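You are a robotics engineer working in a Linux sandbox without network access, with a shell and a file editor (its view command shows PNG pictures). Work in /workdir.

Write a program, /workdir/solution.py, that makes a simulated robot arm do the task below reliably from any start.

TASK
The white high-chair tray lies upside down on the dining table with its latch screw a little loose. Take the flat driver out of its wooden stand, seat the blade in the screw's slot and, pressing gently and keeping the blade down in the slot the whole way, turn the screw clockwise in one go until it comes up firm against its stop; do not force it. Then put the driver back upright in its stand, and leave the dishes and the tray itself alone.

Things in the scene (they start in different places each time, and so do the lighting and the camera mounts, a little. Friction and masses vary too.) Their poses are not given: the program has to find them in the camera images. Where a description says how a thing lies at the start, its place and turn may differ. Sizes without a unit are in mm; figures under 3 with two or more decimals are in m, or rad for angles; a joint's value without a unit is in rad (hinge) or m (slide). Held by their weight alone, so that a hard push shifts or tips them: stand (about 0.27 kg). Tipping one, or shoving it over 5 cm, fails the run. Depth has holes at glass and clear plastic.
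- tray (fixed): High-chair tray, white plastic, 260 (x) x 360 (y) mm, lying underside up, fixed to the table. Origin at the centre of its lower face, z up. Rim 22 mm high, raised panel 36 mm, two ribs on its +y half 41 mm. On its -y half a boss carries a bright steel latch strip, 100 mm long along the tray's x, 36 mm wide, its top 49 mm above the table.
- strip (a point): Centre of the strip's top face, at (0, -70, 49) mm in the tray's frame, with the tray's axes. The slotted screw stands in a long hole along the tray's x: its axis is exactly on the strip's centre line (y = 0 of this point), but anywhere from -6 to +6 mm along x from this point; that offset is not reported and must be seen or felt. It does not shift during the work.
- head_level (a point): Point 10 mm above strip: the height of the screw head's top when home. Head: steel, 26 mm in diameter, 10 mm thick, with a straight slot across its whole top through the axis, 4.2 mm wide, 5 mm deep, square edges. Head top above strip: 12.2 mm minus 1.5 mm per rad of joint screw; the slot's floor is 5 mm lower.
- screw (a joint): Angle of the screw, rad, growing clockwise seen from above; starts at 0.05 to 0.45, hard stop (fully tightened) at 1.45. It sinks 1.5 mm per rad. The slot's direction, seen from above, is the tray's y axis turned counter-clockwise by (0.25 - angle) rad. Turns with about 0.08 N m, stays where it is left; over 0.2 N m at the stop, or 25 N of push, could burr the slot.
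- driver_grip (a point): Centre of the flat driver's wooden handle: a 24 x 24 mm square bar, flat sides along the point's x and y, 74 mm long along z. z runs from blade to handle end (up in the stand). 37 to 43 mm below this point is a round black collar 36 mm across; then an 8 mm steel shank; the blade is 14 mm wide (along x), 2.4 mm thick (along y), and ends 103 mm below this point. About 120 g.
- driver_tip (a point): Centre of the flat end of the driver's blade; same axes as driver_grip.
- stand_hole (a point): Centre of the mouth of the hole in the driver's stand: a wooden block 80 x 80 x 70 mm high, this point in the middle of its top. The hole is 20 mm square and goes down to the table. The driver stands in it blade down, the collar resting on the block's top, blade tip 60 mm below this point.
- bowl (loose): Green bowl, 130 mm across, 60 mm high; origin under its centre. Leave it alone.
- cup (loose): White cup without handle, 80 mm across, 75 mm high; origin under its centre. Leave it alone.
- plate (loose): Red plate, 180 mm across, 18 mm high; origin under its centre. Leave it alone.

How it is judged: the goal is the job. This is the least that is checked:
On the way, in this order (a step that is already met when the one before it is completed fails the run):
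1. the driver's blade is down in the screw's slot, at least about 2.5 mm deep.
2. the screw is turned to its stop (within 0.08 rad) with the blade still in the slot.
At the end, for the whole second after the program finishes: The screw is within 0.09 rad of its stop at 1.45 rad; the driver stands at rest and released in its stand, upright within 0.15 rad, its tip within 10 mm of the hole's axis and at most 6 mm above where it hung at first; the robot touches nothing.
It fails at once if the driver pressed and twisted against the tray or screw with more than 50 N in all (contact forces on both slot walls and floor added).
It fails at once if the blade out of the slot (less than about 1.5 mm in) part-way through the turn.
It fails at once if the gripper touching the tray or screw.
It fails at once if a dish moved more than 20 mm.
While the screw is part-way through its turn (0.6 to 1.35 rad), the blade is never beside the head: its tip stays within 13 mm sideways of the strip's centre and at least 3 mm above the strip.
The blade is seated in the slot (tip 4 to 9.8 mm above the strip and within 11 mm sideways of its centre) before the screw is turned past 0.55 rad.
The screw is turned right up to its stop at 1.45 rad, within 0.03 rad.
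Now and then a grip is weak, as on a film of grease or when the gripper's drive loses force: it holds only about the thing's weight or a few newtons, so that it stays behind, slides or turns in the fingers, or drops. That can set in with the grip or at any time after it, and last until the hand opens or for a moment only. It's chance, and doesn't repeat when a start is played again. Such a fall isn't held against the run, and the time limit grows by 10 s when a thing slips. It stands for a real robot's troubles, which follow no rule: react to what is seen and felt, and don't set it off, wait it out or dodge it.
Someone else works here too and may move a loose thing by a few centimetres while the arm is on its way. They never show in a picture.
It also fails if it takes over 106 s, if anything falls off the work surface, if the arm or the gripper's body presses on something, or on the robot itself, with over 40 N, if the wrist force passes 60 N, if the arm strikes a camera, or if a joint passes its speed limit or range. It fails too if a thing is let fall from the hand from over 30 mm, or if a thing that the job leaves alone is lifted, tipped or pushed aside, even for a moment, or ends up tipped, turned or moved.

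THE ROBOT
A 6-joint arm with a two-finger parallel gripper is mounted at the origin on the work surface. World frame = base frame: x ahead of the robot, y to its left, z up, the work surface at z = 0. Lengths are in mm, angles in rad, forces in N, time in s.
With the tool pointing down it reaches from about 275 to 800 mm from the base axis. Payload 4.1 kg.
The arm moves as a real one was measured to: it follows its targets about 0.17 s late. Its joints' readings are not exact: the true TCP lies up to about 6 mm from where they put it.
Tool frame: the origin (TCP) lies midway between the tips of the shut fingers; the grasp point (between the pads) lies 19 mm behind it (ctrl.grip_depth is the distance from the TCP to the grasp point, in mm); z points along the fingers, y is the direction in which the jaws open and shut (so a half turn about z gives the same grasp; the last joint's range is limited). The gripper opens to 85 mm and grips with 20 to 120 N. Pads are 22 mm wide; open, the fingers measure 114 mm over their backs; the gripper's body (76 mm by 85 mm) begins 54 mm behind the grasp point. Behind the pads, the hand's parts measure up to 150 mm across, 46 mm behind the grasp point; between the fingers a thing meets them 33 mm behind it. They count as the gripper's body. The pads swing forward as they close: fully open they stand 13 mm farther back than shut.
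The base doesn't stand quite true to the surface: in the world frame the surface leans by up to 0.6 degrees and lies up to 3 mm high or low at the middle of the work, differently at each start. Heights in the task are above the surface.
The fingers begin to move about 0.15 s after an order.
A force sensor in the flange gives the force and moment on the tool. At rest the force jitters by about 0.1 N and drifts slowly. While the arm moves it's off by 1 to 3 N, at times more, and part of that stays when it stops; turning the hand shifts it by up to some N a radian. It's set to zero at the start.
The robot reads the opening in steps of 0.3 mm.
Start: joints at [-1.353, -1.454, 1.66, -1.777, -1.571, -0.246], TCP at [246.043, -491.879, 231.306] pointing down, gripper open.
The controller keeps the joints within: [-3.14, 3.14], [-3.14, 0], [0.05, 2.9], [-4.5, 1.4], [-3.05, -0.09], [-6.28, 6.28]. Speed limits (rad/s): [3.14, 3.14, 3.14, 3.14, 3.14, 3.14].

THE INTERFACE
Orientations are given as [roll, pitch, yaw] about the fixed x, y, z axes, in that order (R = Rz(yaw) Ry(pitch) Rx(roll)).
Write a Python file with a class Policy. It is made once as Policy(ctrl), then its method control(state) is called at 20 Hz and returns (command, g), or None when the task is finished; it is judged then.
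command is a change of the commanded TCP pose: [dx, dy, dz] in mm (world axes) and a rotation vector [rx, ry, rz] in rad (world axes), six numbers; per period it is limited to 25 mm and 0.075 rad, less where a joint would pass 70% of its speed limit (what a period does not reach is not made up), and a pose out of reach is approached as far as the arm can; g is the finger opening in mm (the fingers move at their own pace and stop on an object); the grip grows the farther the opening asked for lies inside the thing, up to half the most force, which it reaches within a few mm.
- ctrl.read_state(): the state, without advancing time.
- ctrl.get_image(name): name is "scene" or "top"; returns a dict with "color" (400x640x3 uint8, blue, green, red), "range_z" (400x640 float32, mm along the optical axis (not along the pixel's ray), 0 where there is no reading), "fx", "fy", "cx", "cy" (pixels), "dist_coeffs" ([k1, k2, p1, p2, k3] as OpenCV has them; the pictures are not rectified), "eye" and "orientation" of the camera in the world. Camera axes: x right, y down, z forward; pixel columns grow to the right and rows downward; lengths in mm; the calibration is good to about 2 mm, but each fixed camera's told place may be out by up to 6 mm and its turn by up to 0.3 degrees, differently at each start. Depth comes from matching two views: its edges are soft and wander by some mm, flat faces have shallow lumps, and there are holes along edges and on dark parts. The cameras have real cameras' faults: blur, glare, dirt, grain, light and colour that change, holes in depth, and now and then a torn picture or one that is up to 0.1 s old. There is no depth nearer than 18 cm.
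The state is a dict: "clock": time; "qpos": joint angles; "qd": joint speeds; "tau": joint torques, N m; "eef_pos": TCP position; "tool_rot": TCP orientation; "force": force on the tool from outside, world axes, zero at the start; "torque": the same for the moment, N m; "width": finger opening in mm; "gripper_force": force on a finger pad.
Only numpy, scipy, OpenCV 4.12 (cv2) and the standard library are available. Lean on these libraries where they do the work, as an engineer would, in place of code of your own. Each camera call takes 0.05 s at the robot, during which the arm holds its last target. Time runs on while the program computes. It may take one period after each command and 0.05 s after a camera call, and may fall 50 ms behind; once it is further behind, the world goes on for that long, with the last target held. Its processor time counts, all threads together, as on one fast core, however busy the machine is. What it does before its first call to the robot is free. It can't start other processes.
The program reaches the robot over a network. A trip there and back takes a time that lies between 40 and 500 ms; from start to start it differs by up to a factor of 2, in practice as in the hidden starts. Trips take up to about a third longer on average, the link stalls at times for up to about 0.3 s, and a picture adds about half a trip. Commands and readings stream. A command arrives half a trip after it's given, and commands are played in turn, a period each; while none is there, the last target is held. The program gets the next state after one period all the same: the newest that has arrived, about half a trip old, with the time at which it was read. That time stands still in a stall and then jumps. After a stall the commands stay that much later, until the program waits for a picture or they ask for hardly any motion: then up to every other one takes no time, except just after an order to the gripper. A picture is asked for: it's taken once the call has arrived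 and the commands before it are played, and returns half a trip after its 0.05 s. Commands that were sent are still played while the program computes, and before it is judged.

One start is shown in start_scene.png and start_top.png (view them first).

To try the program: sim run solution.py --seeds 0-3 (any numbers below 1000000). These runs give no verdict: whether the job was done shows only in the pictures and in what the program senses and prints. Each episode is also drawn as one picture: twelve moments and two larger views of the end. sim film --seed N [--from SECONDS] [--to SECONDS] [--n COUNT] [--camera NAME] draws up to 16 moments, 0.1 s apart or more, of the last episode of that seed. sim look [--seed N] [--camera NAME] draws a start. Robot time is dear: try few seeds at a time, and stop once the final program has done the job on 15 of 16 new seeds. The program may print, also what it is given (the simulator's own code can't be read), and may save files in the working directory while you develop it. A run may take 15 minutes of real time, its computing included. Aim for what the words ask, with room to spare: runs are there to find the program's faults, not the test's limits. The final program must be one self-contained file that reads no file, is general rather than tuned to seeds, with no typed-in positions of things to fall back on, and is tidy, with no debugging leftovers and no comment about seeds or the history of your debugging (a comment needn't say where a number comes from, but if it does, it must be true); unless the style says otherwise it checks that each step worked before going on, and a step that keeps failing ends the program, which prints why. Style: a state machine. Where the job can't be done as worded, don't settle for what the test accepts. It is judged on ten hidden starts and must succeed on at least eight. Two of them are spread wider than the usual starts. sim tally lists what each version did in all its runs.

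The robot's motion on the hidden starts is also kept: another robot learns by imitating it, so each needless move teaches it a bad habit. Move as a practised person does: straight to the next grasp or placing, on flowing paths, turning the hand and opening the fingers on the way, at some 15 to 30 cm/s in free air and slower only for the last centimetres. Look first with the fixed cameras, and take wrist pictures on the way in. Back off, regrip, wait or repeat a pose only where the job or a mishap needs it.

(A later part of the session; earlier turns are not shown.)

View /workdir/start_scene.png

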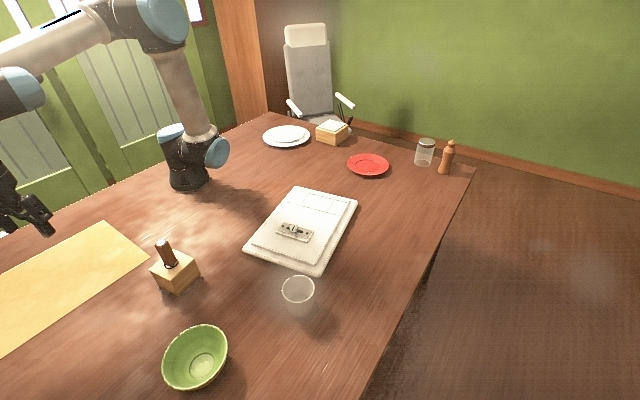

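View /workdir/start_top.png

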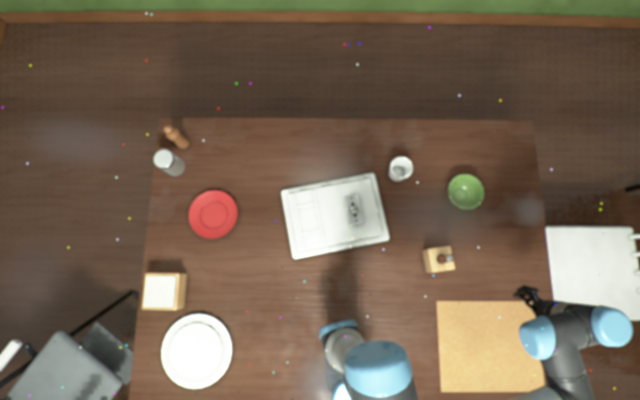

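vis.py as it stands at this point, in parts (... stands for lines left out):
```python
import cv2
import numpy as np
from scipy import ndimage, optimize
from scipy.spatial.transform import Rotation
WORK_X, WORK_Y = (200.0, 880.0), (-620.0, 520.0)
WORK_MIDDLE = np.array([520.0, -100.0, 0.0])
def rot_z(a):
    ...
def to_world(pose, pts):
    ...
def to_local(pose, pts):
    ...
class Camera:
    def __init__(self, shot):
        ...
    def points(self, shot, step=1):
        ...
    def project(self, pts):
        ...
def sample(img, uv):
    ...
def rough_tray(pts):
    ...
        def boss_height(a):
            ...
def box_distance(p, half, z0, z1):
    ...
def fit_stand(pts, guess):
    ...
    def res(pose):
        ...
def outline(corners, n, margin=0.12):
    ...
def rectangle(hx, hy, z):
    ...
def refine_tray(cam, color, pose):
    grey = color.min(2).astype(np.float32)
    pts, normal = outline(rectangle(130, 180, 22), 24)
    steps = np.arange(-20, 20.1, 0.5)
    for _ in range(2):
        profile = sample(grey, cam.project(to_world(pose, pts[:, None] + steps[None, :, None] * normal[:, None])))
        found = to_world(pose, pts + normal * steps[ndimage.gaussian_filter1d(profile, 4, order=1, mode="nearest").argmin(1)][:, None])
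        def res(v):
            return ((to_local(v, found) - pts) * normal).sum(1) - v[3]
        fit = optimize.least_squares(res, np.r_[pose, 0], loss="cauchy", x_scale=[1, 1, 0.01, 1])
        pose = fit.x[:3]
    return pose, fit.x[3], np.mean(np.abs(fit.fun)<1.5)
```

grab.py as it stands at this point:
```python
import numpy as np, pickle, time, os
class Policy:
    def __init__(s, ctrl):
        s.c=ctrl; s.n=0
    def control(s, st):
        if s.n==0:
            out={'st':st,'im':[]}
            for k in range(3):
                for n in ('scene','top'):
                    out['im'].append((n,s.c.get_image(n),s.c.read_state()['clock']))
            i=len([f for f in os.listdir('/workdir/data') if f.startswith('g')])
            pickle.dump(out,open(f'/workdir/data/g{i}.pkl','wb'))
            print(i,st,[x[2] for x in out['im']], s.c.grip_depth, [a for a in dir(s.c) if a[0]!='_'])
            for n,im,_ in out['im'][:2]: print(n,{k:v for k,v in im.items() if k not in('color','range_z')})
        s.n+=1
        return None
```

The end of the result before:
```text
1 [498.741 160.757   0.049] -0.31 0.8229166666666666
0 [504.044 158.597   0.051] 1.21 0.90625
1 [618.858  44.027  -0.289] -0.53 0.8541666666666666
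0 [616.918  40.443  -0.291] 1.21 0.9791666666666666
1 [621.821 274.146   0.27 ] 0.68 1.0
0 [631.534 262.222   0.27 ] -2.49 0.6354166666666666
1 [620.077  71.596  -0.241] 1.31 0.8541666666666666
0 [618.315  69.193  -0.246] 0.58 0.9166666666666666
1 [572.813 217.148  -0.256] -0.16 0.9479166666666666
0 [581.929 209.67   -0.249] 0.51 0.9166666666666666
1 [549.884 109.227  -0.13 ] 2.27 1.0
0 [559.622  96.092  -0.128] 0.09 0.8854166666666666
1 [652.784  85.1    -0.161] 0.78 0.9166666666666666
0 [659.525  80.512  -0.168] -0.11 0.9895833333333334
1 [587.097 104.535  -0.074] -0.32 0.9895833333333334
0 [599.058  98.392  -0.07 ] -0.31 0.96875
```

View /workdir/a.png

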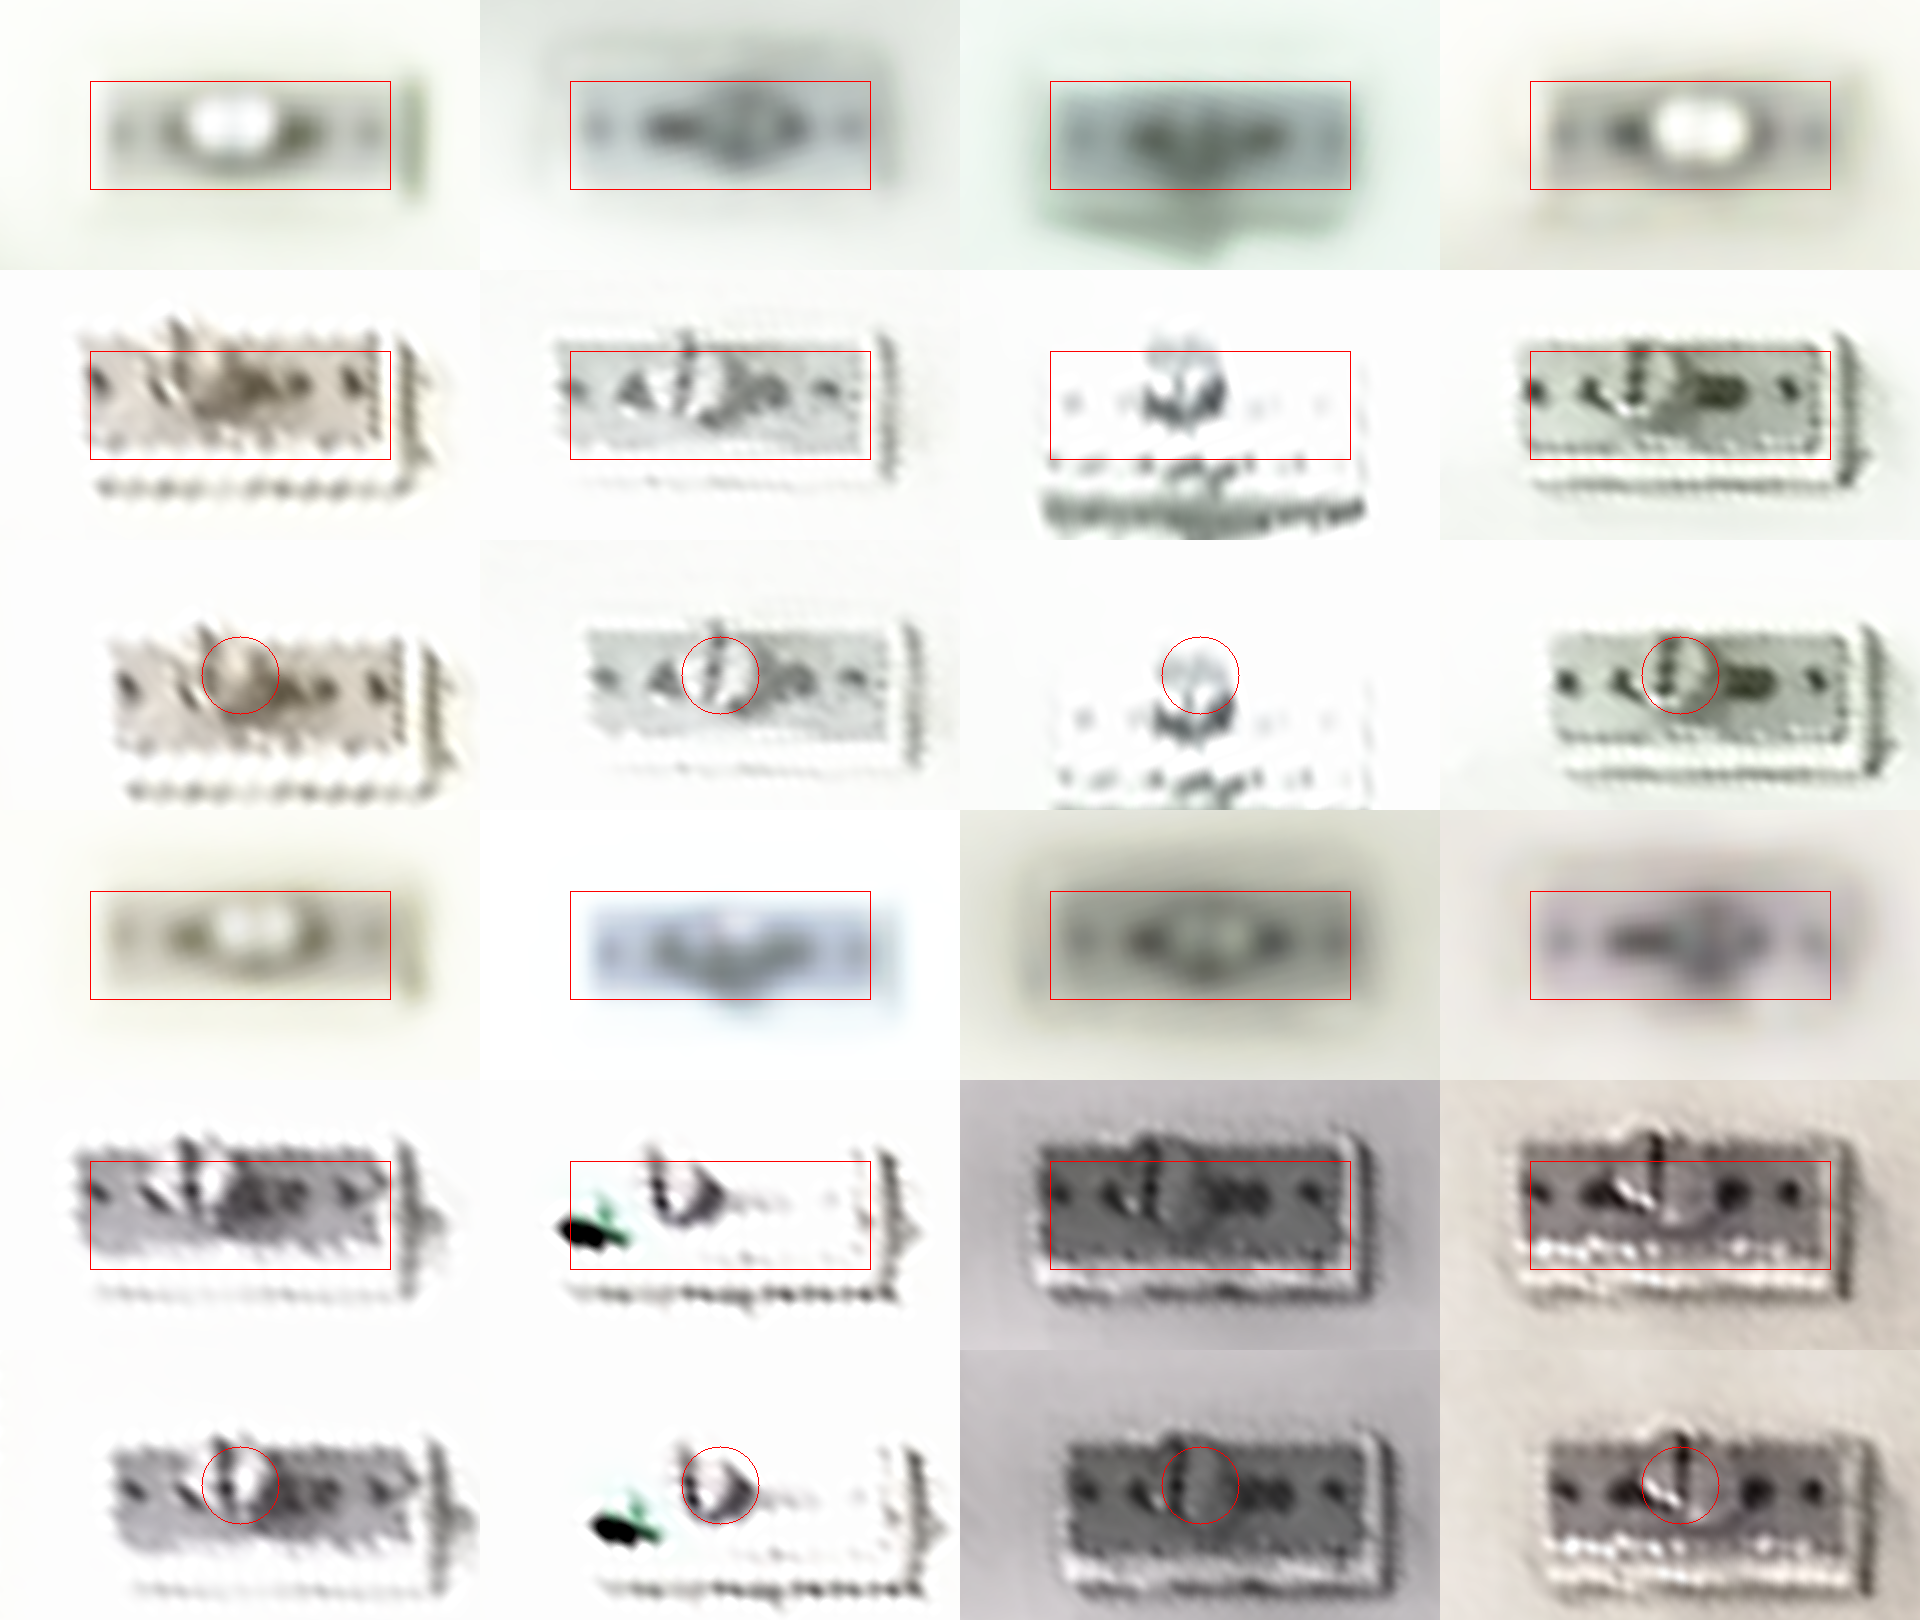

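```bash
cd /workdir; python3 - <<'E'
s=open('vis.py').read()
s=s.replace('''    steps = np.arange(-20, 20.1, 0.5)
''','''    facing = ((to_local(pose, cam.eye) - pts) * normal).sum(1) > 0
    pts[facing, 2] = 4.0
    steps = np.arange(-20, 20.1, 0.5)
''')
s+='''
class Patch:
    """The pixels around a point, with their lines of sight in a frame that lies on the table."""

    def __init__(self, cam, color, pose, corners):
        uv = cam.project(to_world(pose, corners))
        mask = np.zeros(color.shape[:2], np.uint8)
        cv2.fillConvexPoly(mask, cv2.convexHull(uv.round().astype(np.int32)), 1)
        self.where = np.nonzero(mask)
        self.values = cv2.GaussianBlur(color.astype(np.float32), (0, 0), 0.6)[self.where]
        self.eye = to_local(pose, cam.eye)
        rays = cam.rays[self.where] @ rot_z(pose[2])
        self.slope = rays[:, :2] / rays[:, 2:]
        self.soft = 0.55 * np.linalg.norm(self.eye - np.mean(corners, 0)) / cam.K[0, 0]

    def at(self, z):
        return self.eye[:2] + self.slope * (z - self.eye[2])

    def cover(self, distance):
        return 0.5 - 0.5 * np.tanh(distance / (2 * self.soft))

    def band(self, u, half):
        return self.cover(u - half) - self.cover(u + half)

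    def box(self, centre, hx, hy, z):
        p = self.at(z) - centre
        return self.band(p[:, 0], hx) * self.band(p[:, 1], hy)

    def post(self, centre, radius, z0, z1):
        p = self.at(z0) - centre
        t = np.clip(-(p * self.slope).sum(1) / (self.slope ** 2).sum(1), 0, z1 - z0)
        return self.band(np.hypot(*(p + self.slope * t[:, None]).T), radius)

    def misfit(self, layers, show=False):
        """Paints the layers in turn, each in the colours that suit best, and returns what is left over."""
        free, columns = np.ones(len(self.values)), []
        for cover, *shades in reversed(layers):
            seen = free * cover
            columns += [seen] + [seen * s for s in shades]
            free = free - seen
        A = np.array(columns).T
        colours = np.linalg.solve(A.T @ A + 1e-3 * np.eye(A.shape[1]), A.T @ self.values)
        return A @ colours - self.values

DIM=[56,24,45,42,3,21,5]
def latch_layers(patch, v, dim=DIM):
    x, y, offset, angle = v
    c, head = np.array([x, y]), np.array([x + offset, y])
    ground = patch.at(36) / 50
    p = patch.at(49) - c
    q = patch.at(HEAD_TOP) - head
    across = q @ [np.cos(angle), np.sin(angle)]
    top = patch.cover(np.hypot(*q.T) - 13)
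    sx,sy=np.sign(patch.eye[:2])
    b=patch.at(dim[2])-c
    side=patch.cover((sy*b[:,1]-dim[1])/abs(patch.eye[1])*600-(sx*b[:,0]-dim[0])/abs(patch.eye[0])*600)
    return [(np.ones(len(p)), *ground.T),
            (patch.box(c, dim[0], dim[1], 36), side),
            (patch.box(c, dim[0], dim[1], dim[2]),),
            (patch.box(c, 50, 18, 49),),
            (patch.band(np.hypot(np.abs(p[:, 0]) - dim[3], p[:, 1]), dim[4]),),
            (patch.band(np.hypot(np.maximum(np.abs(p[:, 0]) - dim[5], 0), p[:, 1]), dim[6]),),
            (patch.post(head, 13, 49, HEAD_TOP), *(q.T/13)),
            (top,),
            (top * patch.band(across, 2.1),)]
HEAD_TOP=60.8
def fit_latch(cam,color,tray,dim=DIM):
    strip=np.r_[to_world(tray,[0,-70,0])[:2],tray[2]]
    patch=Patch(cam,color,strip,np.r_[rectangle(66,34,36),rectangle(60,26,55)])
    def res(v): return patch.misfit(latch_layers(patch,v,dim)).mean(1)
    scale=max(3.0,0.3*patch.values.mean(1).std())
    fits=[optimize.least_squares(res,[0,0,o,0],loss='soft_l1',f_scale=scale,x_scale=[1,1,1,.1],bounds=([-10,-10,-6.5,-.22],[10,10,6.5,.22]),xtol=1e-3,ftol=1e-3,max_nfev=12) for o in (-4,0,4)]
    f=min(fits,key=lambda f:f.cost)
    return f.x,patch,[(round(f.cost),f.x) for f in fits],strip
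'''
open('vis.py','w').write(s)
E
cat > t3.py <<'E'
from vis import *
import pickle,time
np.set_printoptions(precision=2,suppress=True)
D=[pickle.load(open(f'data/g{i}.pkl','rb')) for i in range(8)]
rows=[];PP=[]
for d in D:
    shot=d['im'][1][1]; c=Camera(shot); tr=rough_tray(c.points(shot)); tr,g,q=refine_tray(c,shot['color'],tr); yaw=tr[2]
    shot=d['im'][0][1]; c=Camera(shot); tr,g,q=refine_tray(c,shot['color'],tr); tr[2]=yaw
    print(g,q)
    for j in (4,2,0):
        t=time.time();col=d['im'][j][1]['color']; v,patch,al,strip=fit_latch(c,col,tr); print('  ',v,[a[0] for a in al],round(time.time()-t,2))
    PP.append((patch,v))
    m=col.copy(); m[patch.where]=np.clip(patch.values+patch.misfit(latch_layers(patch,v)),0,255)
    u,w=c.project(to_world(strip,[0,0,49])).astype(int)
    rows.append(np.vstack([cv2.resize(x[w-20:w+20,u-24:u+24],None,fx=10,fy=10,interpolation=cv2.INTER_CUBIC) for x in (col,m)]))
cv2.imwrite('a.png',np.vstack([np.hstack(rows[:4]),np.hstack(rows[4:])]))
def res(x): return np.concatenate([p.misfit(latch_layers(p,x[7+4*i:11+4*i],x[:7])).mean(1)/p.values.std() for i,(p,v) in enumerate(PP)])
f=optimize.least_squares(res,np.r_[DIM,np.ravel([v for p,v in PP])],loss='soft_l1',f_scale=.3,max_nfev=30); print(f.x[:7]); print(f.x[7:].reshape(-1,4))
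E
OMP_NUM_THREADS=1 python3 t3.py
```

View /workdir/a.png

```text
-4.762780351499059 0.8020833333333334
   [ 0.29 -2.25 -5.68  0.18] [19636, 19637, 19637] 0.06
   [ 0.3  -2.37 -5.75  0.18] [20845, 20846, 20846] 0.05
   [ 0.28 -2.2  -5.66  0.18] [18956, 18957, 18957] 0.05
-2.633128511087689 0.96875
   [ 0.25  1.62  3.24 -0.11] [22487, 16686, 16686] 0.04
   [ 0.29  1.68  3.02 -0.16] [18796, 13238, 13237] 0.04
   [ 0.11  1.69  3.39 -0.14] [20228, 14223, 14222] 0.04
-3.4984263398015405 0.7395833333333334
   [-0.73 -6.6  -6.15  0.22] [31775, 31783, 32236] 0.05
   [-0.74 -6.57 -6.11  0.22] [28849, 28858, 29358] 0.04
   [-0.73 -6.6  -6.17  0.22] [27186, 27198, 27728] 0.05
-3.601936236147305 1.0
   [ 0.75 -1.27  0.75 -0.01] [45021, 43089, 43093] 0.04
   [ 0.74 -1.26  0.75 -0.01] [44631, 42662, 42664] 0.04
   [ 0.72 -1.26  0.76 -0.01] [45654, 44081, 44083] 0.04
-5.155304426270643 0.96875
   [ 1.88  1.49 -0.14  0.04] [35464, 28556, 28556] 0.04
   [ 1.92  1.42 -0.18  0.05] [37048, 30217, 30216] 0.03
   [ 1.95  0.87 -0.16  0.03] [44638, 38070, 38070] 0.04
-4.9715962645744165 0.8854166666666666
   [ 0.02 -1.1  -6.3   0.22] [46046, 51410, 51410] 0.04
   [-0.08 -1.02 -6.1   0.22] [57496, 62319, 62330] 0.04
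   [-0.05 -1.12 -6.05  0.21] [48169, 53654, 53656] 0.04
-4.5531445523432375 0.9479166666666666
   [-0.7  -1.16 -3.05 -0.08] [41913, 42432, 42293] 0.04
   [-0.72 -1.16 -3.03 -0.08] [41634, 42135, 41998] 0.04
   [-0.72 -1.16 -3.01 -0.08] [41087, 41577, 41447] 0.04
-5.141988380411062 0.875
   [0.03 0.82 5.63 0.08] [67303, 62315, 62292] 0.05
   [0.01 0.8  5.55 0.09] [67234, 62272, 62264] 0.05
   [0.05 0.87 5.65 0.1 ] [68412, 63085, 63088] 0.05
[53.21 25.96 43.82 42.62  3.83 21.24  5.44]
[[ 1.42 -1.47 -6.8   0.18]
 [ 1.58  1.62  1.94 -0.14]
 [-0.8  -4.07 -5.6   0.29]
 [ 2.29 -0.43 -0.89 -0.04]
 [ 2.92  1.04 -1.15  0.03]
 [ 2.14  1.11 -8.7   0.26]
 [ 0.45 -0.5  -4.36 -0.09]
 [ 0.93  0.94  4.96  0.19]]
```

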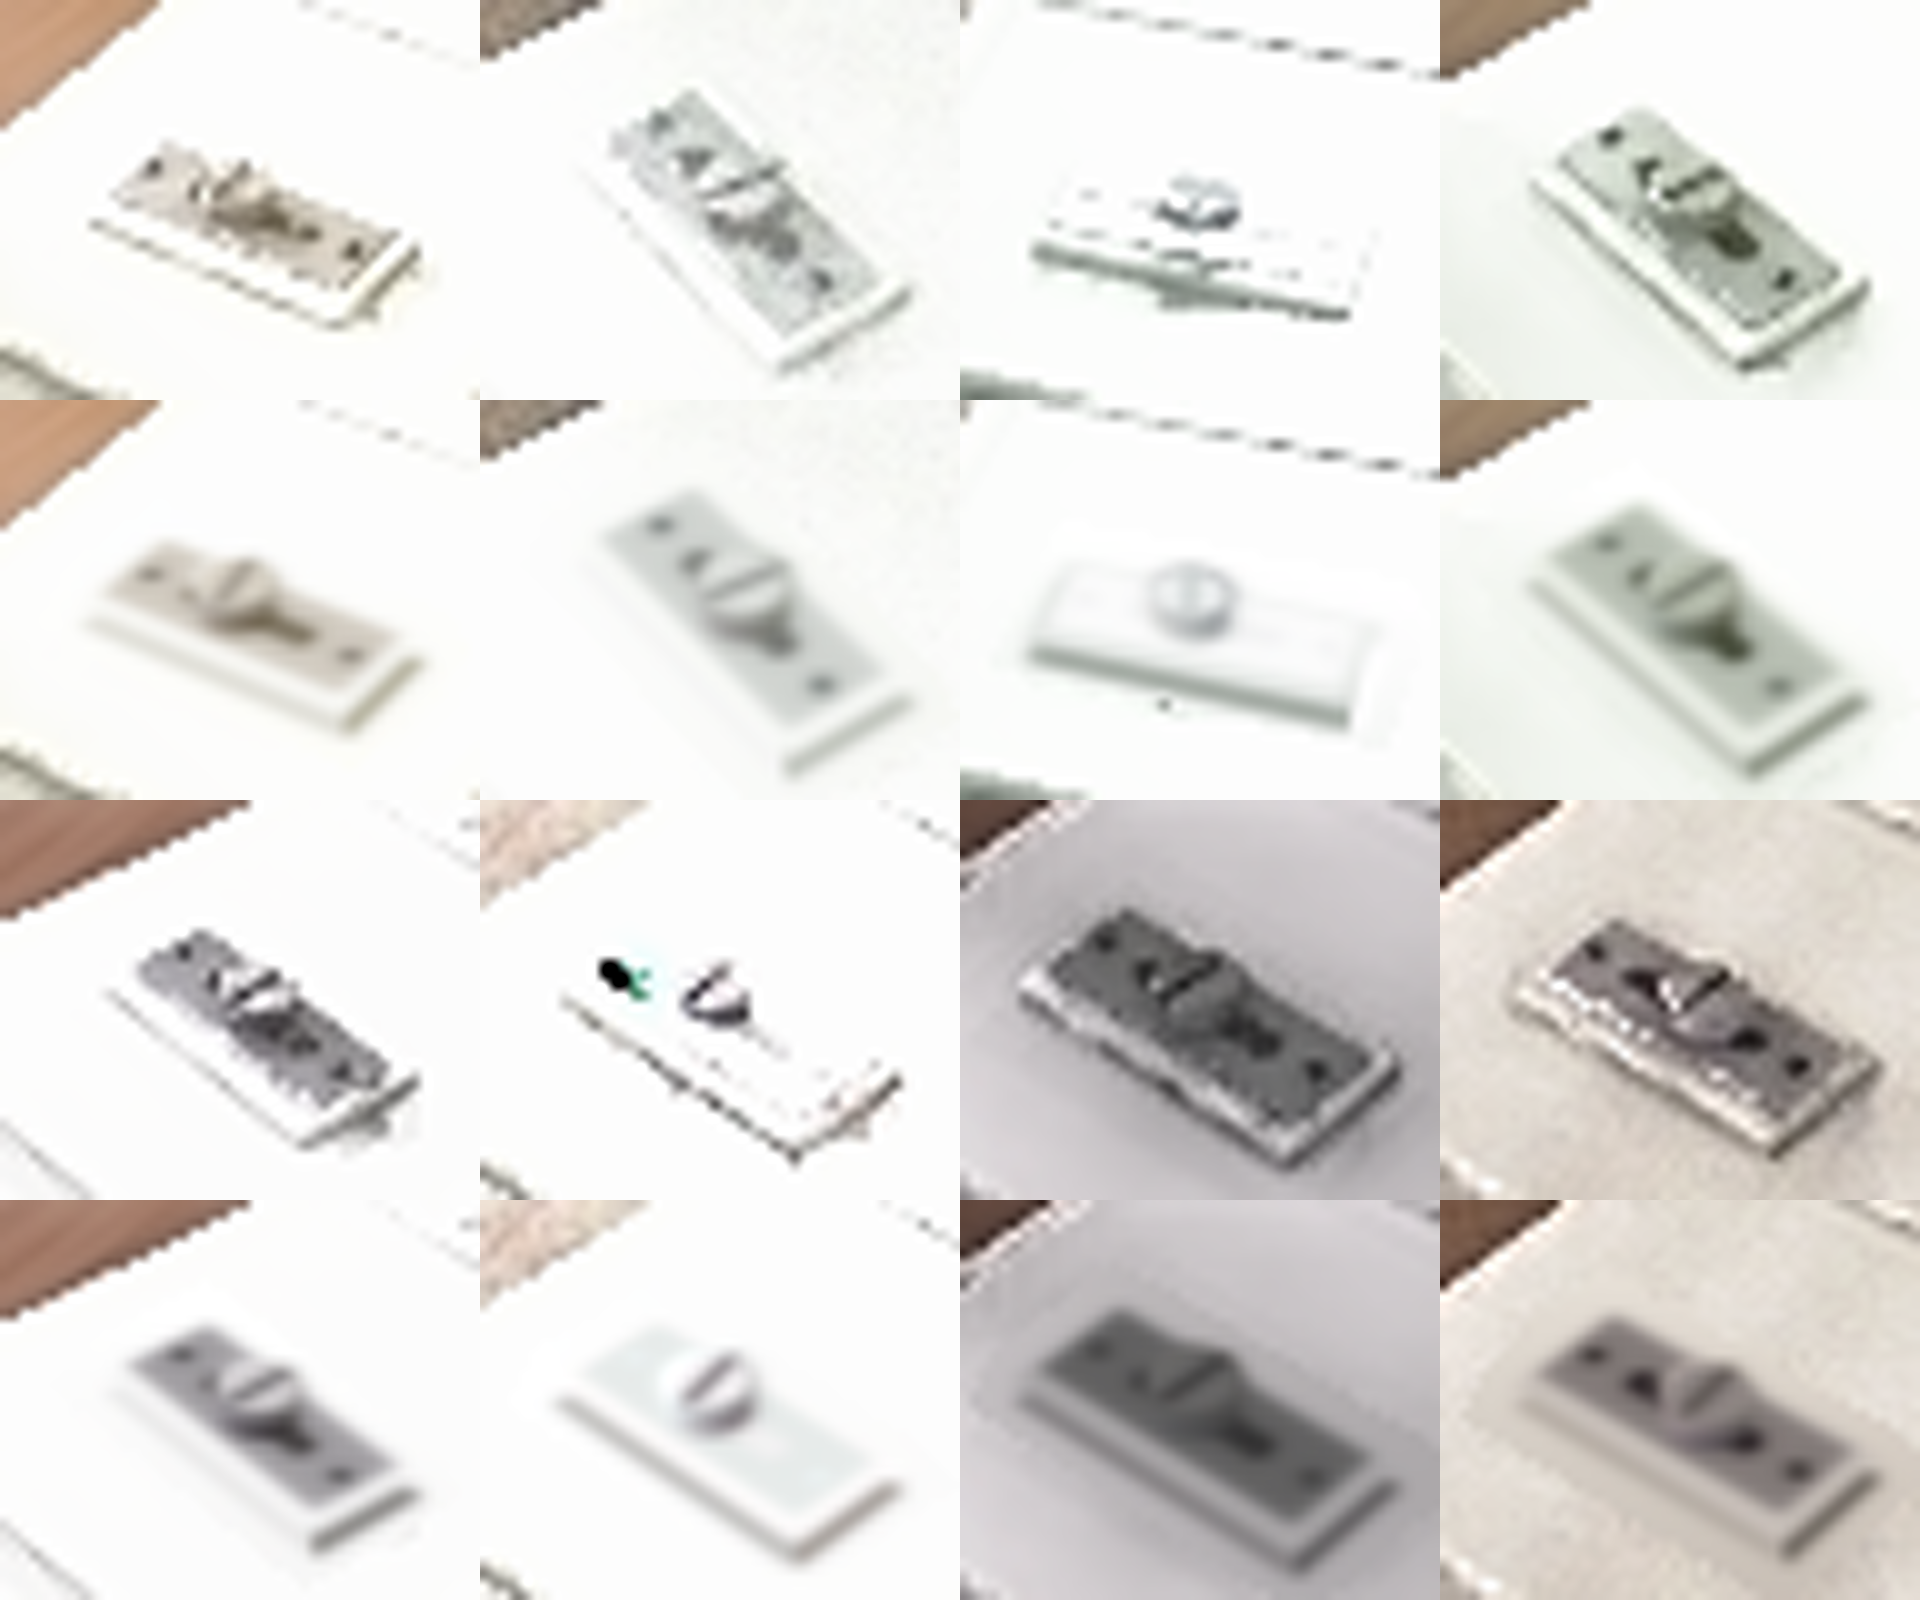

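```bash
cd /workdir; python3 - <<'E'
s=open('vis.py').read()
s=s[:s.index('class Patch')]
s+='''
def disc(radius, z, x=0.0, y=0.0, n=14):
    a = np.arange(n) * 2 * np.pi / n
    r = radius * 2 / (1 + np.cos(np.pi / n))
    return np.c_[x + r * np.cos(a), y + r * np.sin(a), np.full(n, z)]

class Patch:
    """A part of a picture, to be explained by convex shapes painted over one another."""
    SOFT=0.7
    def __init__(self, cam, color, extent, soft=None):
        self.cam, self.soft = cam, soft or self.SOFT
        mask = np.zeros(color.shape[:2], np.uint8)
        cv2.fillConvexPoly(mask, cv2.convexHull(cam.project(extent).round().astype(np.int32)), 1)
        self.where = np.nonzero(mask)
        self.uv = np.array(self.where[::-1], float)
        self.values = self.read(color)
        self.ramps = list((self.uv - self.uv.mean(1, keepdims=True)) / 20)

    def read(self, color):
        return cv2.GaussianBlur(color, (0, 0), 0.6)[self.where].astype(float)

    def cover(self, *points):
        """How much of each pixel the convex hull of the points covers."""
        uv = self.cam.project(np.concatenate(points))
        hull = uv[cv2.convexHull(uv.astype(np.float32), returnPoints=False).ravel()]
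        normal = (np.roll(hull, -1, 0) - hull)[:, ::-1] * [1, -1]
        normal /= np.linalg.norm(normal, axis=1, keepdims=True) + 1e-9
        distance = (normal @ self.uv - (normal * hull).sum(1, keepdims=True)).max(0)
        return 0.5 - 0.5 * np.tanh(distance / self.soft)

    def walls(self, top, bottom):
        """One layer for each side of an upright prism that faces the camera."""
        layers = []
        for i in range(len(top)):
            along, sight = top[i] - top[i - 1], self.cam.eye - top[i]
            if along[1] * sight[0] > along[0] * sight[1]:
                layers.append((self.cover(top[[i - 1, i]], bottom[[i - 1, i]]),))
        return layers

    def misfit(self, layers):
        """Paints the layers in turn, each in the colours that suit best, and returns what is left over."""
        free, columns = np.ones(len(self.values)), []
        for cover, *shades in reversed(layers):
            seen = free * cover
            columns += [seen] + [seen * s for s in shades]
            free = free - seen
        A = np.array(columns).T
        colours = np.linalg.solve(A.T @ A + 1e-3 * np.eye(A.shape[1]), A.T @ self.values)
        return A @ colours - self.values

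    def fit(self, paint, starts, scale, prior=None):
        tolerance = max(3.0, 0.25 * self.values.std(0).mean())
        def residuals(v):
            r=self.misfit(paint(v)).ravel()/tolerance
            return r if prior is None else np.r_[r,prior(v)]
        fits = [optimize.least_squares(lambda d: residuals(start+(d-1)*scale), np.ones(len(start)), loss="soft_l1", diff_step=0.02, ftol=1e-3, xtol=1e-3, max_nfev=12) for start in starts]
        k=int(np.argmin([f.cost for f in fits]))
        return starts[k]+(fits[k].x-1)*scale, fits[k].cost

HEAD_TOP=60.8
DIM=[55,25,44,42,3.5,21,5]
def latch_layers(patch, strip, v, dim=DIM):
    x, y, offset, angle = v
    pose = np.r_[to_world(strip, [x, y, 0])[:2], strip[2]]
    head = np.r_[to_world(pose, [offset, 0, 0])[:2], strip[2] + angle]
    def cover(frame, *points):
        return patch.cover(to_world(frame, np.concatenate(points)))
    boss = to_world(pose, rectangle(dim[0], dim[1], dim[2]))
    return [(1.0, *patch.ramps),
            *patch.walls(boss, to_world(pose, rectangle(dim[0], dim[1], 36))),
            (patch.cover(boss),),
            (cover(pose, rectangle(50, 18, 49)),),
            (cover(pose, disc(dim[4], 49, dim[3], n=6)) + cover(pose, disc(dim[4], 49, -dim[3], n=6)),),
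            (cover(pose, disc(dim[6], 49, dim[5], n=8), disc(dim[6], 49, -dim[5], n=8)),),
            (cover(pose, disc(13, 50, offset), disc(13, HEAD_TOP, offset)), patch.ramps[0]),
            (cover(pose, disc(13, HEAD_TOP, offset)),),
            (cover(head, rectangle(2.1, 12.8, HEAD_TOP)),)]

def fit_latch(cam,color,tray,dim=DIM):
    strip=np.r_[to_world(tray,[0,-70,0])[:2],tray[2]]
    patch=Patch(cam,color,to_world(strip,np.r_[rectangle(66,34,36),rectangle(60,26,55)]))
    v,cost=patch.fit(lambda v:latch_layers(patch,strip,v,dim),[np.array([0,0,o,0.]) for o in (-4,0,4)],np.array([1,1,1,.1]))
    return v,patch,cost,strip

def stand_layers(patch,pose):
    top=to_world(pose,rectangle(40,40,70)); end=to_world(pose,rectangle(12,12,150))
    return [(1.0,*patch.ramps), *patch.walls(top,to_world(pose,rectangle(40,40,0))), (patch.cover(top),),
            (patch.cover(to_world(pose,np.r_[disc(18,70),disc(18,76)])),),
            *patch.walls(end,to_world(pose,rectangle(12,12,76))), (patch.cover(end),)]
def refine_stand(cam,color,pose,soft=None):
    patch=Patch(cam,color,to_world(pose,np.r_[rectangle(52,52,0),rectangle(52,52,72),rectangle(22,22,158)]),soft)
    v,c=patch.fit(lambda v:stand_layers(patch,v),[np.array(pose)],np.array([1,1,.03]))
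    return v,patch
'''
open('vis.py','w').write(s)
E
cat > t3.py <<'E'
from vis import *
import pickle,time
np.set_printoptions(precision=2,suppress=True)
D=[pickle.load(open(f'data/g{i}.pkl','rb')) for i in range(8)]
rows=[];PP=[]
for d in D:
    shot=d['im'][1][1]; c=ct=Camera(shot); P=c.points(shot); tr=rough_tray(P); tr,g,q=refine_tray(c,shot['color'],tr); yaw=tr[2]
    m=(P[:,2]>110)&(P[:,2]<170)&(P[:,0]>330)&(P[:,0]<750)&(P[:,1]<-100)&(P[:,1]>-480); g0=np.median(P[m],0)
    st=fit_stand(P,g0)[0]; t=time.time(); st2,_=refine_stand(c,shot['color'],st,2.0); t=time.time()-t
    shot=d['im'][0][1]; c=Camera(shot); tr,g,q=refine_tray(c,shot['color'],tr); tr[2]=yaw
    ss=fit_stand(c.points(shot),g0)[0]; t2=time.time();ss2,ps=refine_stand(c,shot['color'],ss); t2=time.time()-t2
    print(st,st2,ss,ss2,round(t,2),round(t2,2))
    t=time.time();col=shot['color']; v,patch,al,strip=fit_latch(c,col,tr); print('  ',v,round(time.time()-t,2))
    PP.append((patch,v,strip))
    m=col.copy(); m[patch.where]=np.clip(patch.values+patch.misfit(latch_layers(patch,strip,v)),0,255)
    m[ps.where]=np.clip(ps.values+ps.misfit(stand_layers(ps,ss2)),0,255)
    u,w=c.project(to_world(strip,[0,0,49])).astype(int); a,b=c.project(to_world(ss2,[0,0,70])).astype(int)
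    rows.append(np.vstack([cv2.resize(x[w-15:w+15,u-24:u+24],None,fx=10,fy=10,interpolation=cv2.INTER_CUBIC) for x in (col,m)]+[np.hstack([cv2.resize(x[b-40:b+40,a-40:a+40],None,fx=3,fy=3,interpolation=cv2.INTER_CUBIC) for x in (col,m)])]))
cv2.imwrite('a.png',np.vstack([np.hstack(rows[:4]),np.hstack(rows[4:])]))
def res(x): return np.concatenate([p.misfit(latch_layers(p,s,x[7+4*i:11+4*i],x[:7])).mean(1)/p.values.std() for i,(p,v,s) in enumerate(PP)])
f=optimize.least_squares(res,np.r_[DIM,np.ravel([v for p,v,s in PP])],loss='soft_l1',f_scale=.3,max_nfev=30); print(f.x[:7]); print(f.x[7:].reshape(-1,4))
E
OMP_NUM_THREADS=1 python3 t3.py
```

View /workdir/a.png

```text
[ 452.45 -288.27   -0.01] [ 448.92 -288.23   -0.1 ] [ 450.32 -284.98   -0.1 ] [ 449.96 -286.03   -0.13] 0.02 0.01
   [ 0.65 -1.83 -5.18  0.25] 0.12
[ 484.94 -373.06    0.31] [ 486.52 -371.15    0.37] [ 477.8  -374.01    0.38] [ 477.06 -375.18    0.36] 0.02 0.02
   [ 0.13  1.38  3.47 -0.18] 0.09
[ 440.09 -280.28   -0.18] [ 436.78 -279.99   -0.19] [ 443.04 -289.76    1.39] [ 444.01 -290.22    1.38] 0.02 0.02
   [ 0.79 -4.14 -6.09  0.23] 0.12
[ 569.41 -313.4     0.44] [ 567.69 -311.24    0.48] [ 558.74 -307.83    0.55] [ 558.41 -307.17    0.56] 0.01 0.01
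   [ 1.1  -0.83  0.16 -0.04] 0.13
[ 560.49 -236.14    0.21] [ 555.6  -235.42    0.27] [ 561.61 -237.04   -1.27] [ 561.97 -237.48   -1.29] 0.02 0.02
   [1.81 0.62 0.01 0.09] 0.08
[ 369.13 -354.61    0.29] [ 367.64 -354.17    0.21] [ 374.88 -357.67    0.21] [ 376.36 -357.76    0.22] 0.02 0.02
   [-0.25  0.46 -5.66  0.18] 0.07
[ 390.58 -397.59    1.15] [ 391.32 -395.65    1.09] [ 387.89 -392.78    1.05] [ 388.33 -392.49    1.06] 0.02 0.02
   [-0.54 -0.56 -2.69 -0.2 ] 0.09
[ 473.87 -346.95   -0.01] [ 471.91 -345.36   -0.02] [ 477.99 -346.16   -0.05] [ 478.15 -346.69   -0.05] 0.02 0.02
   [0.34 0.49 4.54 0.07] 0.09
[52.95 25.15 46.53 42.16  4.28 20.89  6.02]
[[ 1.86 -2.44 -6.57  0.21]
 [ 2.02  1.3   1.54 -0.19]
 [ 0.23 -5.44 -5.66  0.2 ]
 [ 2.81 -1.09 -1.43 -0.04]
 [ 3.31  0.47 -1.41  0.09]
 [ 2.76 -0.29 -8.54  0.18]
 [ 0.8  -0.93 -3.99 -0.17]
 [ 1.46  0.22  3.47  0.08]]
```

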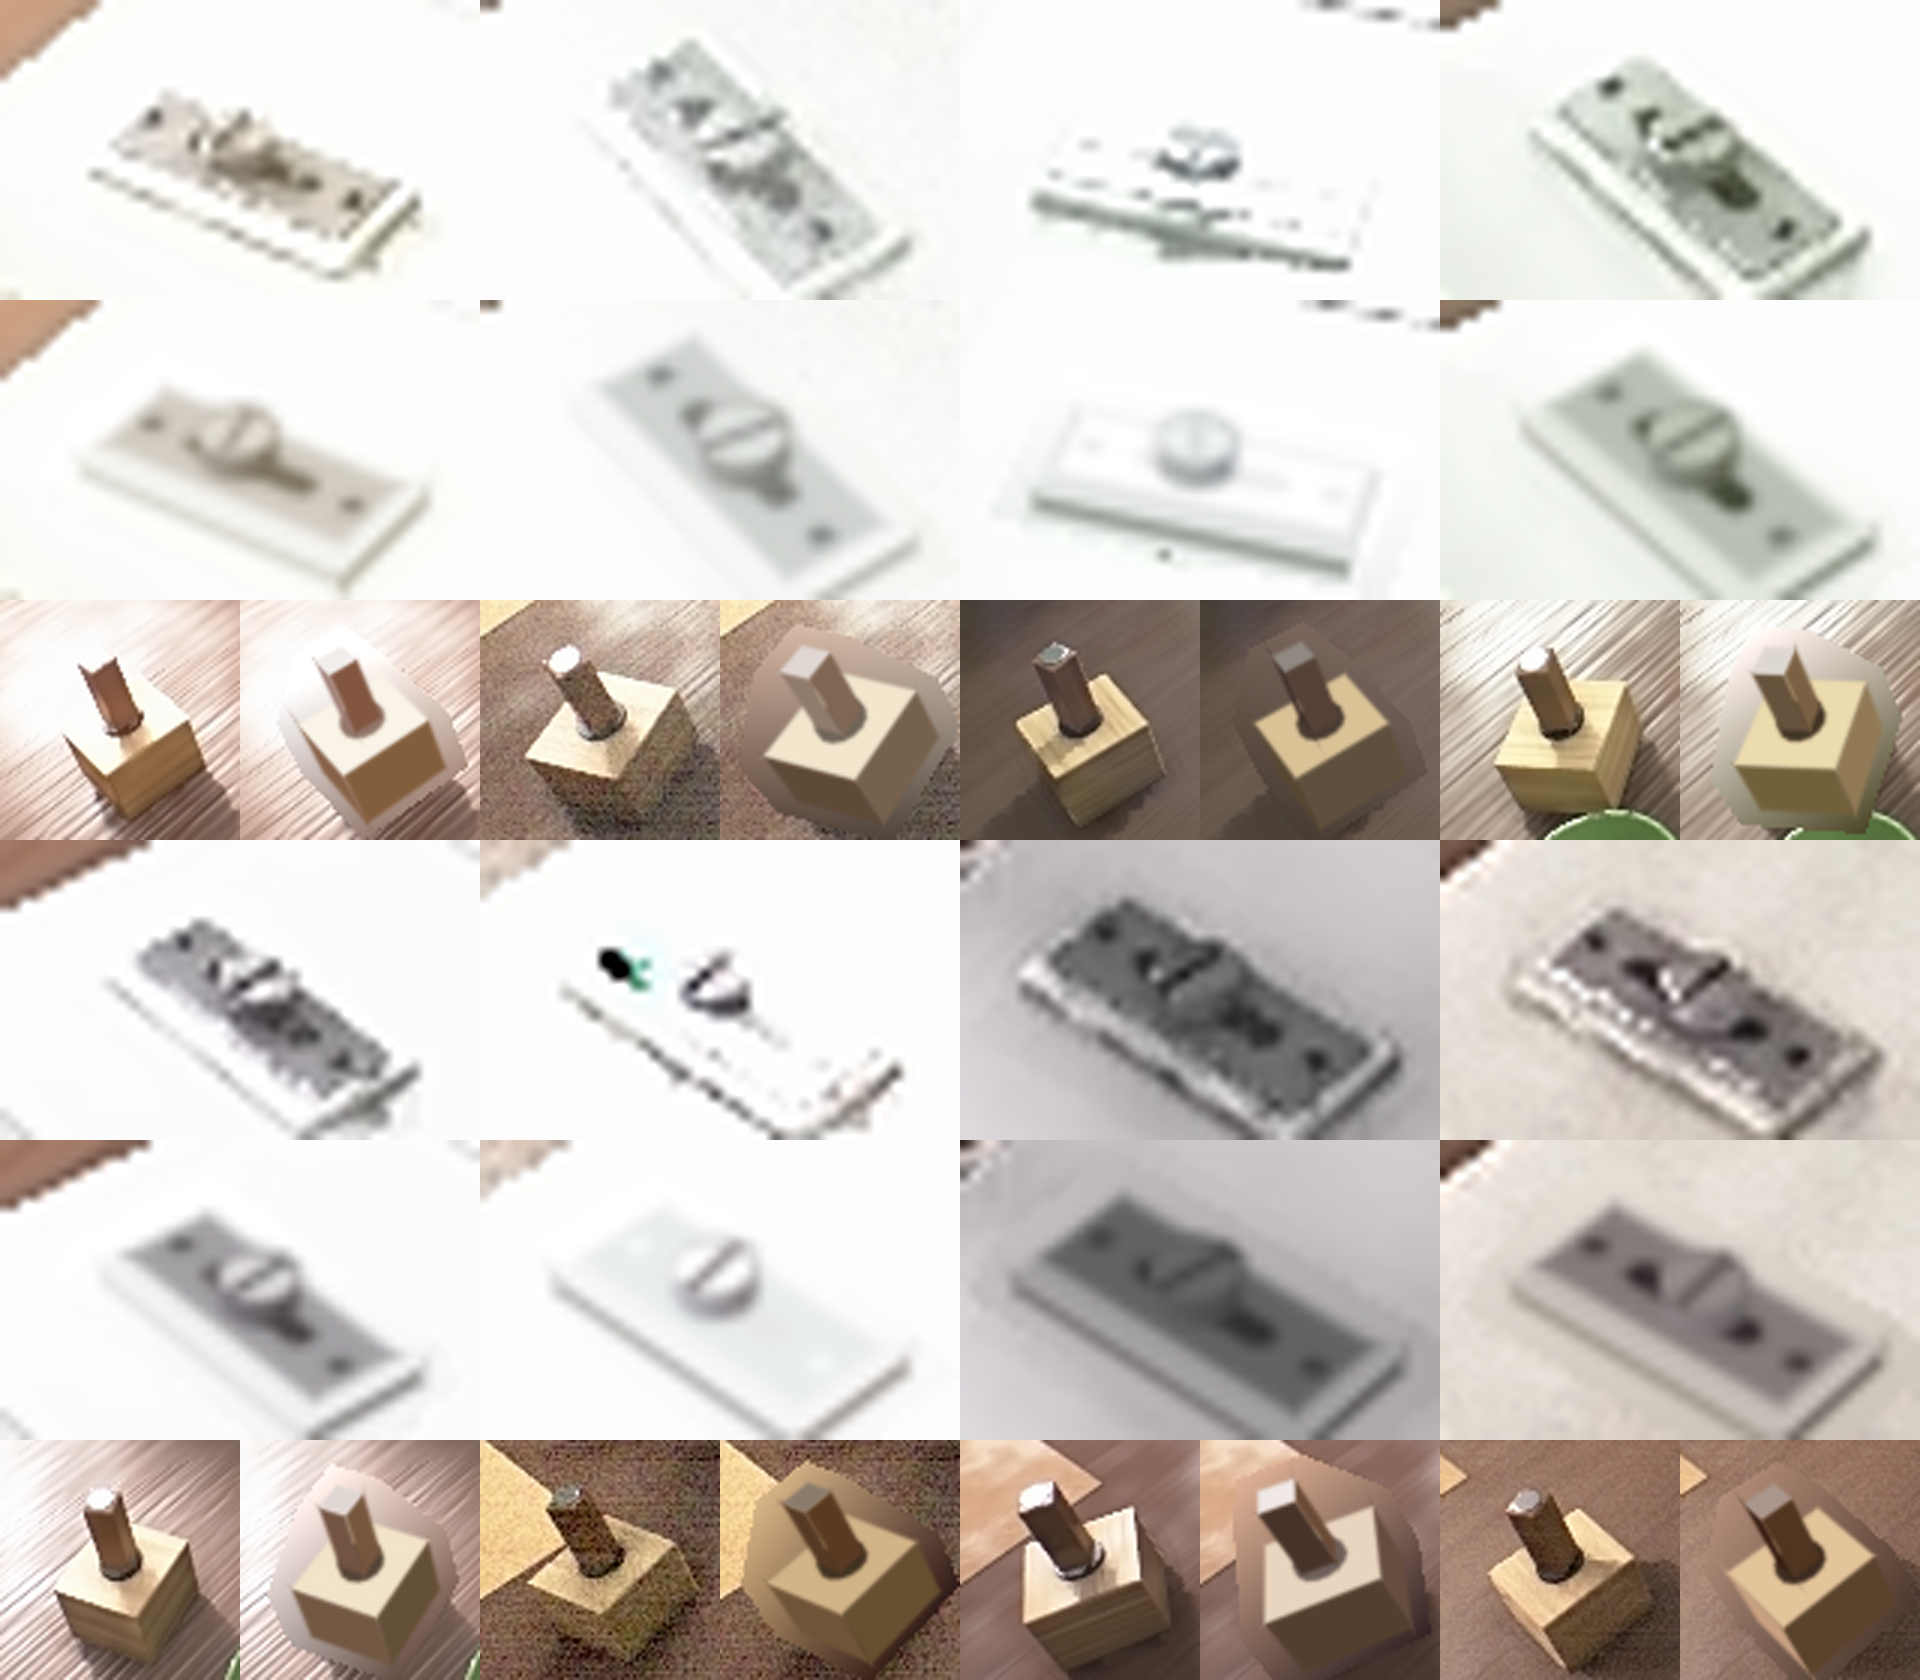

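```bash
cd /workdir; cat > exp1_tail.py <<'E'

import pickle
np.set_printoptions(precision=2,suppress=True)
class Policy:
    def __init__(s,ctrl):
        s.c=ctrl; s.st=ctrl.read_state(); s.p=np.r_[s.st['eef_pos'],s.st['tool_rot'][2]]; s.g=85; s.log=[]; s.pics=[]; s.tag=''; s.gen=s.run()
    def control(s,st):
        s.st=st; old=s.p.copy()
        try: next(s.gen)
        except StopIteration:
            pickle.dump(dict(log=s.log,pics=s.pics,info=s.info),open('/workdir/data/e_%d.pkl'%s.info['stand'][0],'wb')); print(s.info); return None
        s.log.append((s.tag,s.p.copy(),s.g,st))
        d=s.p-old
        return [d[0],d[1],d[2],0,0,d[3]],s.g
    def pic(s,n='scene'):
        im=s.c.get_image(n); s.pics.append((s.tag,n,im,s.p.copy(),s.c.read_state())); return im
    def glide(s,pts,v=250,w=1.0):
        P=np.array([s.p]+[np.array(p,float) for p in pts]); d=np.diff(P,axis=0)
        T=np.r_[0,np.cumsum(np.maximum(np.maximum(np.linalg.norm(d[:,:3],axis=1)/v,np.abs(d[:,3])/w),1e-3))]
        t=np.arange(-.2,T[-1]+.25,.05); path=np.array([np.interp(t,T,P[:,i]) for i in range(4)]).T
        path=ndimage.convolve1d(path,np.hanning(11)[1:-1]/np.hanning(11).sum(),axis=0,mode='nearest')
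        for p in path[1:]: s.p=p.copy(); yield
    def wait(s,t):
        for _ in range(int(t*20)): yield
    def run(s):
        top=s.pic('top'); sc=s.pic(); ct,cs=Camera(top),Camera(sc); P=ct.points(top)
        tr=refine_tray(ct,top['color'],rough_tray(P))[0]; trs=refine_tray(cs,sc['color'],tr)[0]; trs[2]=tr[2]
        m=(P[:,2]>110)&(P[:,2]<170)&(P[:,0]>330)&(P[:,0]<750)&(P[:,1]<-100)&(P[:,1]>-480); g0=np.median(P[m],0)
        ss=refine_stand(cs,sc['color'],fit_stand(cs.points(sc),g0)[0])[0]; ss[2]=(ss[2]+np.pi/4)%(np.pi/2)-np.pi/4
        st=refine_stand(ct,top['color'],ss,2.0)[0]
        v,_,_,strip=fit_latch(cs,sc['color'],trs)
        head=to_world(strip,[v[0]+v[2],v[1],0])[:2]; h=head+(tr-trs)[:2]/2
        S=(ss+st)/2; yaw=ss[2]
        s.info=dict(stand=S,ss=ss,tr=tr,trs=trs,v=v,head=head,h=h,plane=(ct.plane,cs.plane))
        s.tag='approach'; s.g=60
        yield from s.glide([[S[0],S[1],185,yaw]]); yield from s.wait(.3); s.pic()
        s.tag='down'; yield from s.glide([[S[0],S[1],107,yaw]],100); yield from s.wait(.3); s.pic()
        s.tag='close'; s.g=10; yield from s.wait(1.2); s.pic()
        s.tag='lift'; yield from s.glide([[S[0],S[1],200,yaw]],100); yield from s.wait(.6); s.pic()
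        Y=tr[2]+np.pi/2-np.pi
        s.tag='carry'; yield from s.glide([[h[0],h[1],200,Y],[h[0],h[1],175,Y]]); yield from s.wait(.8); s.pic(); s.pic('top')
        s.tag='airturn'; yield from s.glide([[h[0],h[1],175,Y-1.4]],w=.4); yield from s.wait(.6); s.pic()
        s.tag='airback'; yield from s.glide([[h[0],h[1],175,Y+1.57]],w=1.2); yield from s.wait(.6); s.pic()
        s.tag='touch'; f0=s.st['force'].copy()
        while s.st['force'][2]-f0[2]<3 and s.p[2]>135: s.p[2]-=.15; yield
        s.tag='hold'; yield from s.wait(1); s.pic()
        s.tag='adj'
        for i in range(40): s.p[2]+=np.clip((s.st['force'][2]-f0[2]-6)*.003,-.05,.05); yield
        s.tag='slide'
        for d in ((1,0),(-1,0),(0,1),(0,-1)):
            for i in range(20): s.p[:2]+=np.array(d)*.15; yield
            yield from s.wait(.4)
        s.tag='up'
        for i in range(30): s.p[2]+=.05; yield
        s.tag='back'; yield from s.glide([[*s.p[:2],200,s.p[3]],[S[0],S[1],200,yaw],[S[0],S[1],182,yaw]]); yield from s.wait(.4); s.pic()
        s.tag='in'; f0=s.st['force'].copy()
        while s.st['force'][2]-f0[2]<5 and s.p[2]>108: s.p[2]-=1; yield
        yield from s.wait(.4)
        s.tag='open'; s.g=60; yield from s.wait(.8); yield from s.glide([[S[0],S[1],190,yaw]]); yield from s.wait(.4); s.pic()
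E
cat vis.py exp1_tail.py > exp1.py; sim run exp1.py --seeds 0-2; ls data pics
```

```text
seed 0: ran (48.84 s, 0.28 s of it while the program computed)
  peaks (forces smoothed over 0.04 s; joint_speed as a share of its limit): {'wrist_N': 11.11, 'joint_speed': 0.41}
  printed:
    {'stand': array([ 481.98, -373.18,    0.37]), 'ss': array([ 477.12, -375.28,    0.36]), 'tr': array([619.27,  43.88,  -0.29]), 'trs': array([612.51,  44.87,  -0.29]), 'v': array([ 0.6 ,  0.96,  3.03, -0.19]), 'head': array([596.07, -22.29]), 'h': array([599.45, -22.78]), 'plane': (array([-0.  ,  0.01,  5.88]), array([-0.  ,  0.01,  4.61]))}
seed 1: ran (49.43 s, 0.33 s of it while the program computed)
  peaks (forces smoothed over 0.04 s; joint_speed as a share of its limit): {'wrist_N': 9.96, 'joint_speed': 0.38}
  printed:
    {'stand': array([ 440.24, -285.03,   -0.19]), 'ss': array([ 444.08, -290.23,   -0.19]), 'tr': array([623.2 , 274.7 ,   0.27]), 'trs': array([630.09, 266.73,   0.27]), 'v': array([ 0.65, -4.13, -6.02, -1.77]), 'head': array([644.68, 193.85]), 'h': array([641.23, 197.83]), 'plane': (array([-0.01,  0.  , -4.05]), array([-0.01,  0.  , -0.01]))}
seed 2: ran (49.29 s, 0.29 s of it while the program computed)
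  peaks (forces smoothed over 0.04 s; joint_speed as a share of its limit): {'wrist_N': 12.04, 'joint_speed': 0.39}
  printed:
    {'stand': array([ 563.14, -309.41,    0.55]), 'ss': array([ 558.41, -307.14,    0.56]), 'tr': array([621.11,  71.38,  -0.24]), 'trs': array([613.67,  73.76,  -0.24]), 'v': array([ 0.88, -0.68,  0.22, -0.04]), 'head': array([597.82,   4.87]), 'h': array([601.54,   3.68]), 'plane': (array([ 0.  ,  0.01, -2.91]), array([ 0.  ,  0.01, -4.  ]))}
seed 0 drawn, picture: /workdir/pics/film_11_0.png
seed 1 drawn, picture: /workdir/pics/film_11_1.png
seed 2 drawn, picture: /workdir/pics/film_11_2.png
3 run
data:
e_440.pkl
e_481.pkl
e_563.pkl
g0.pkl
g1.pkl
g2.pkl
g3.pkl
g4.pkl
g5.pkl
g6.pkl
g7.pkl

pics:
film_11_0.png
film_11_1.png
film_11_2.png
```

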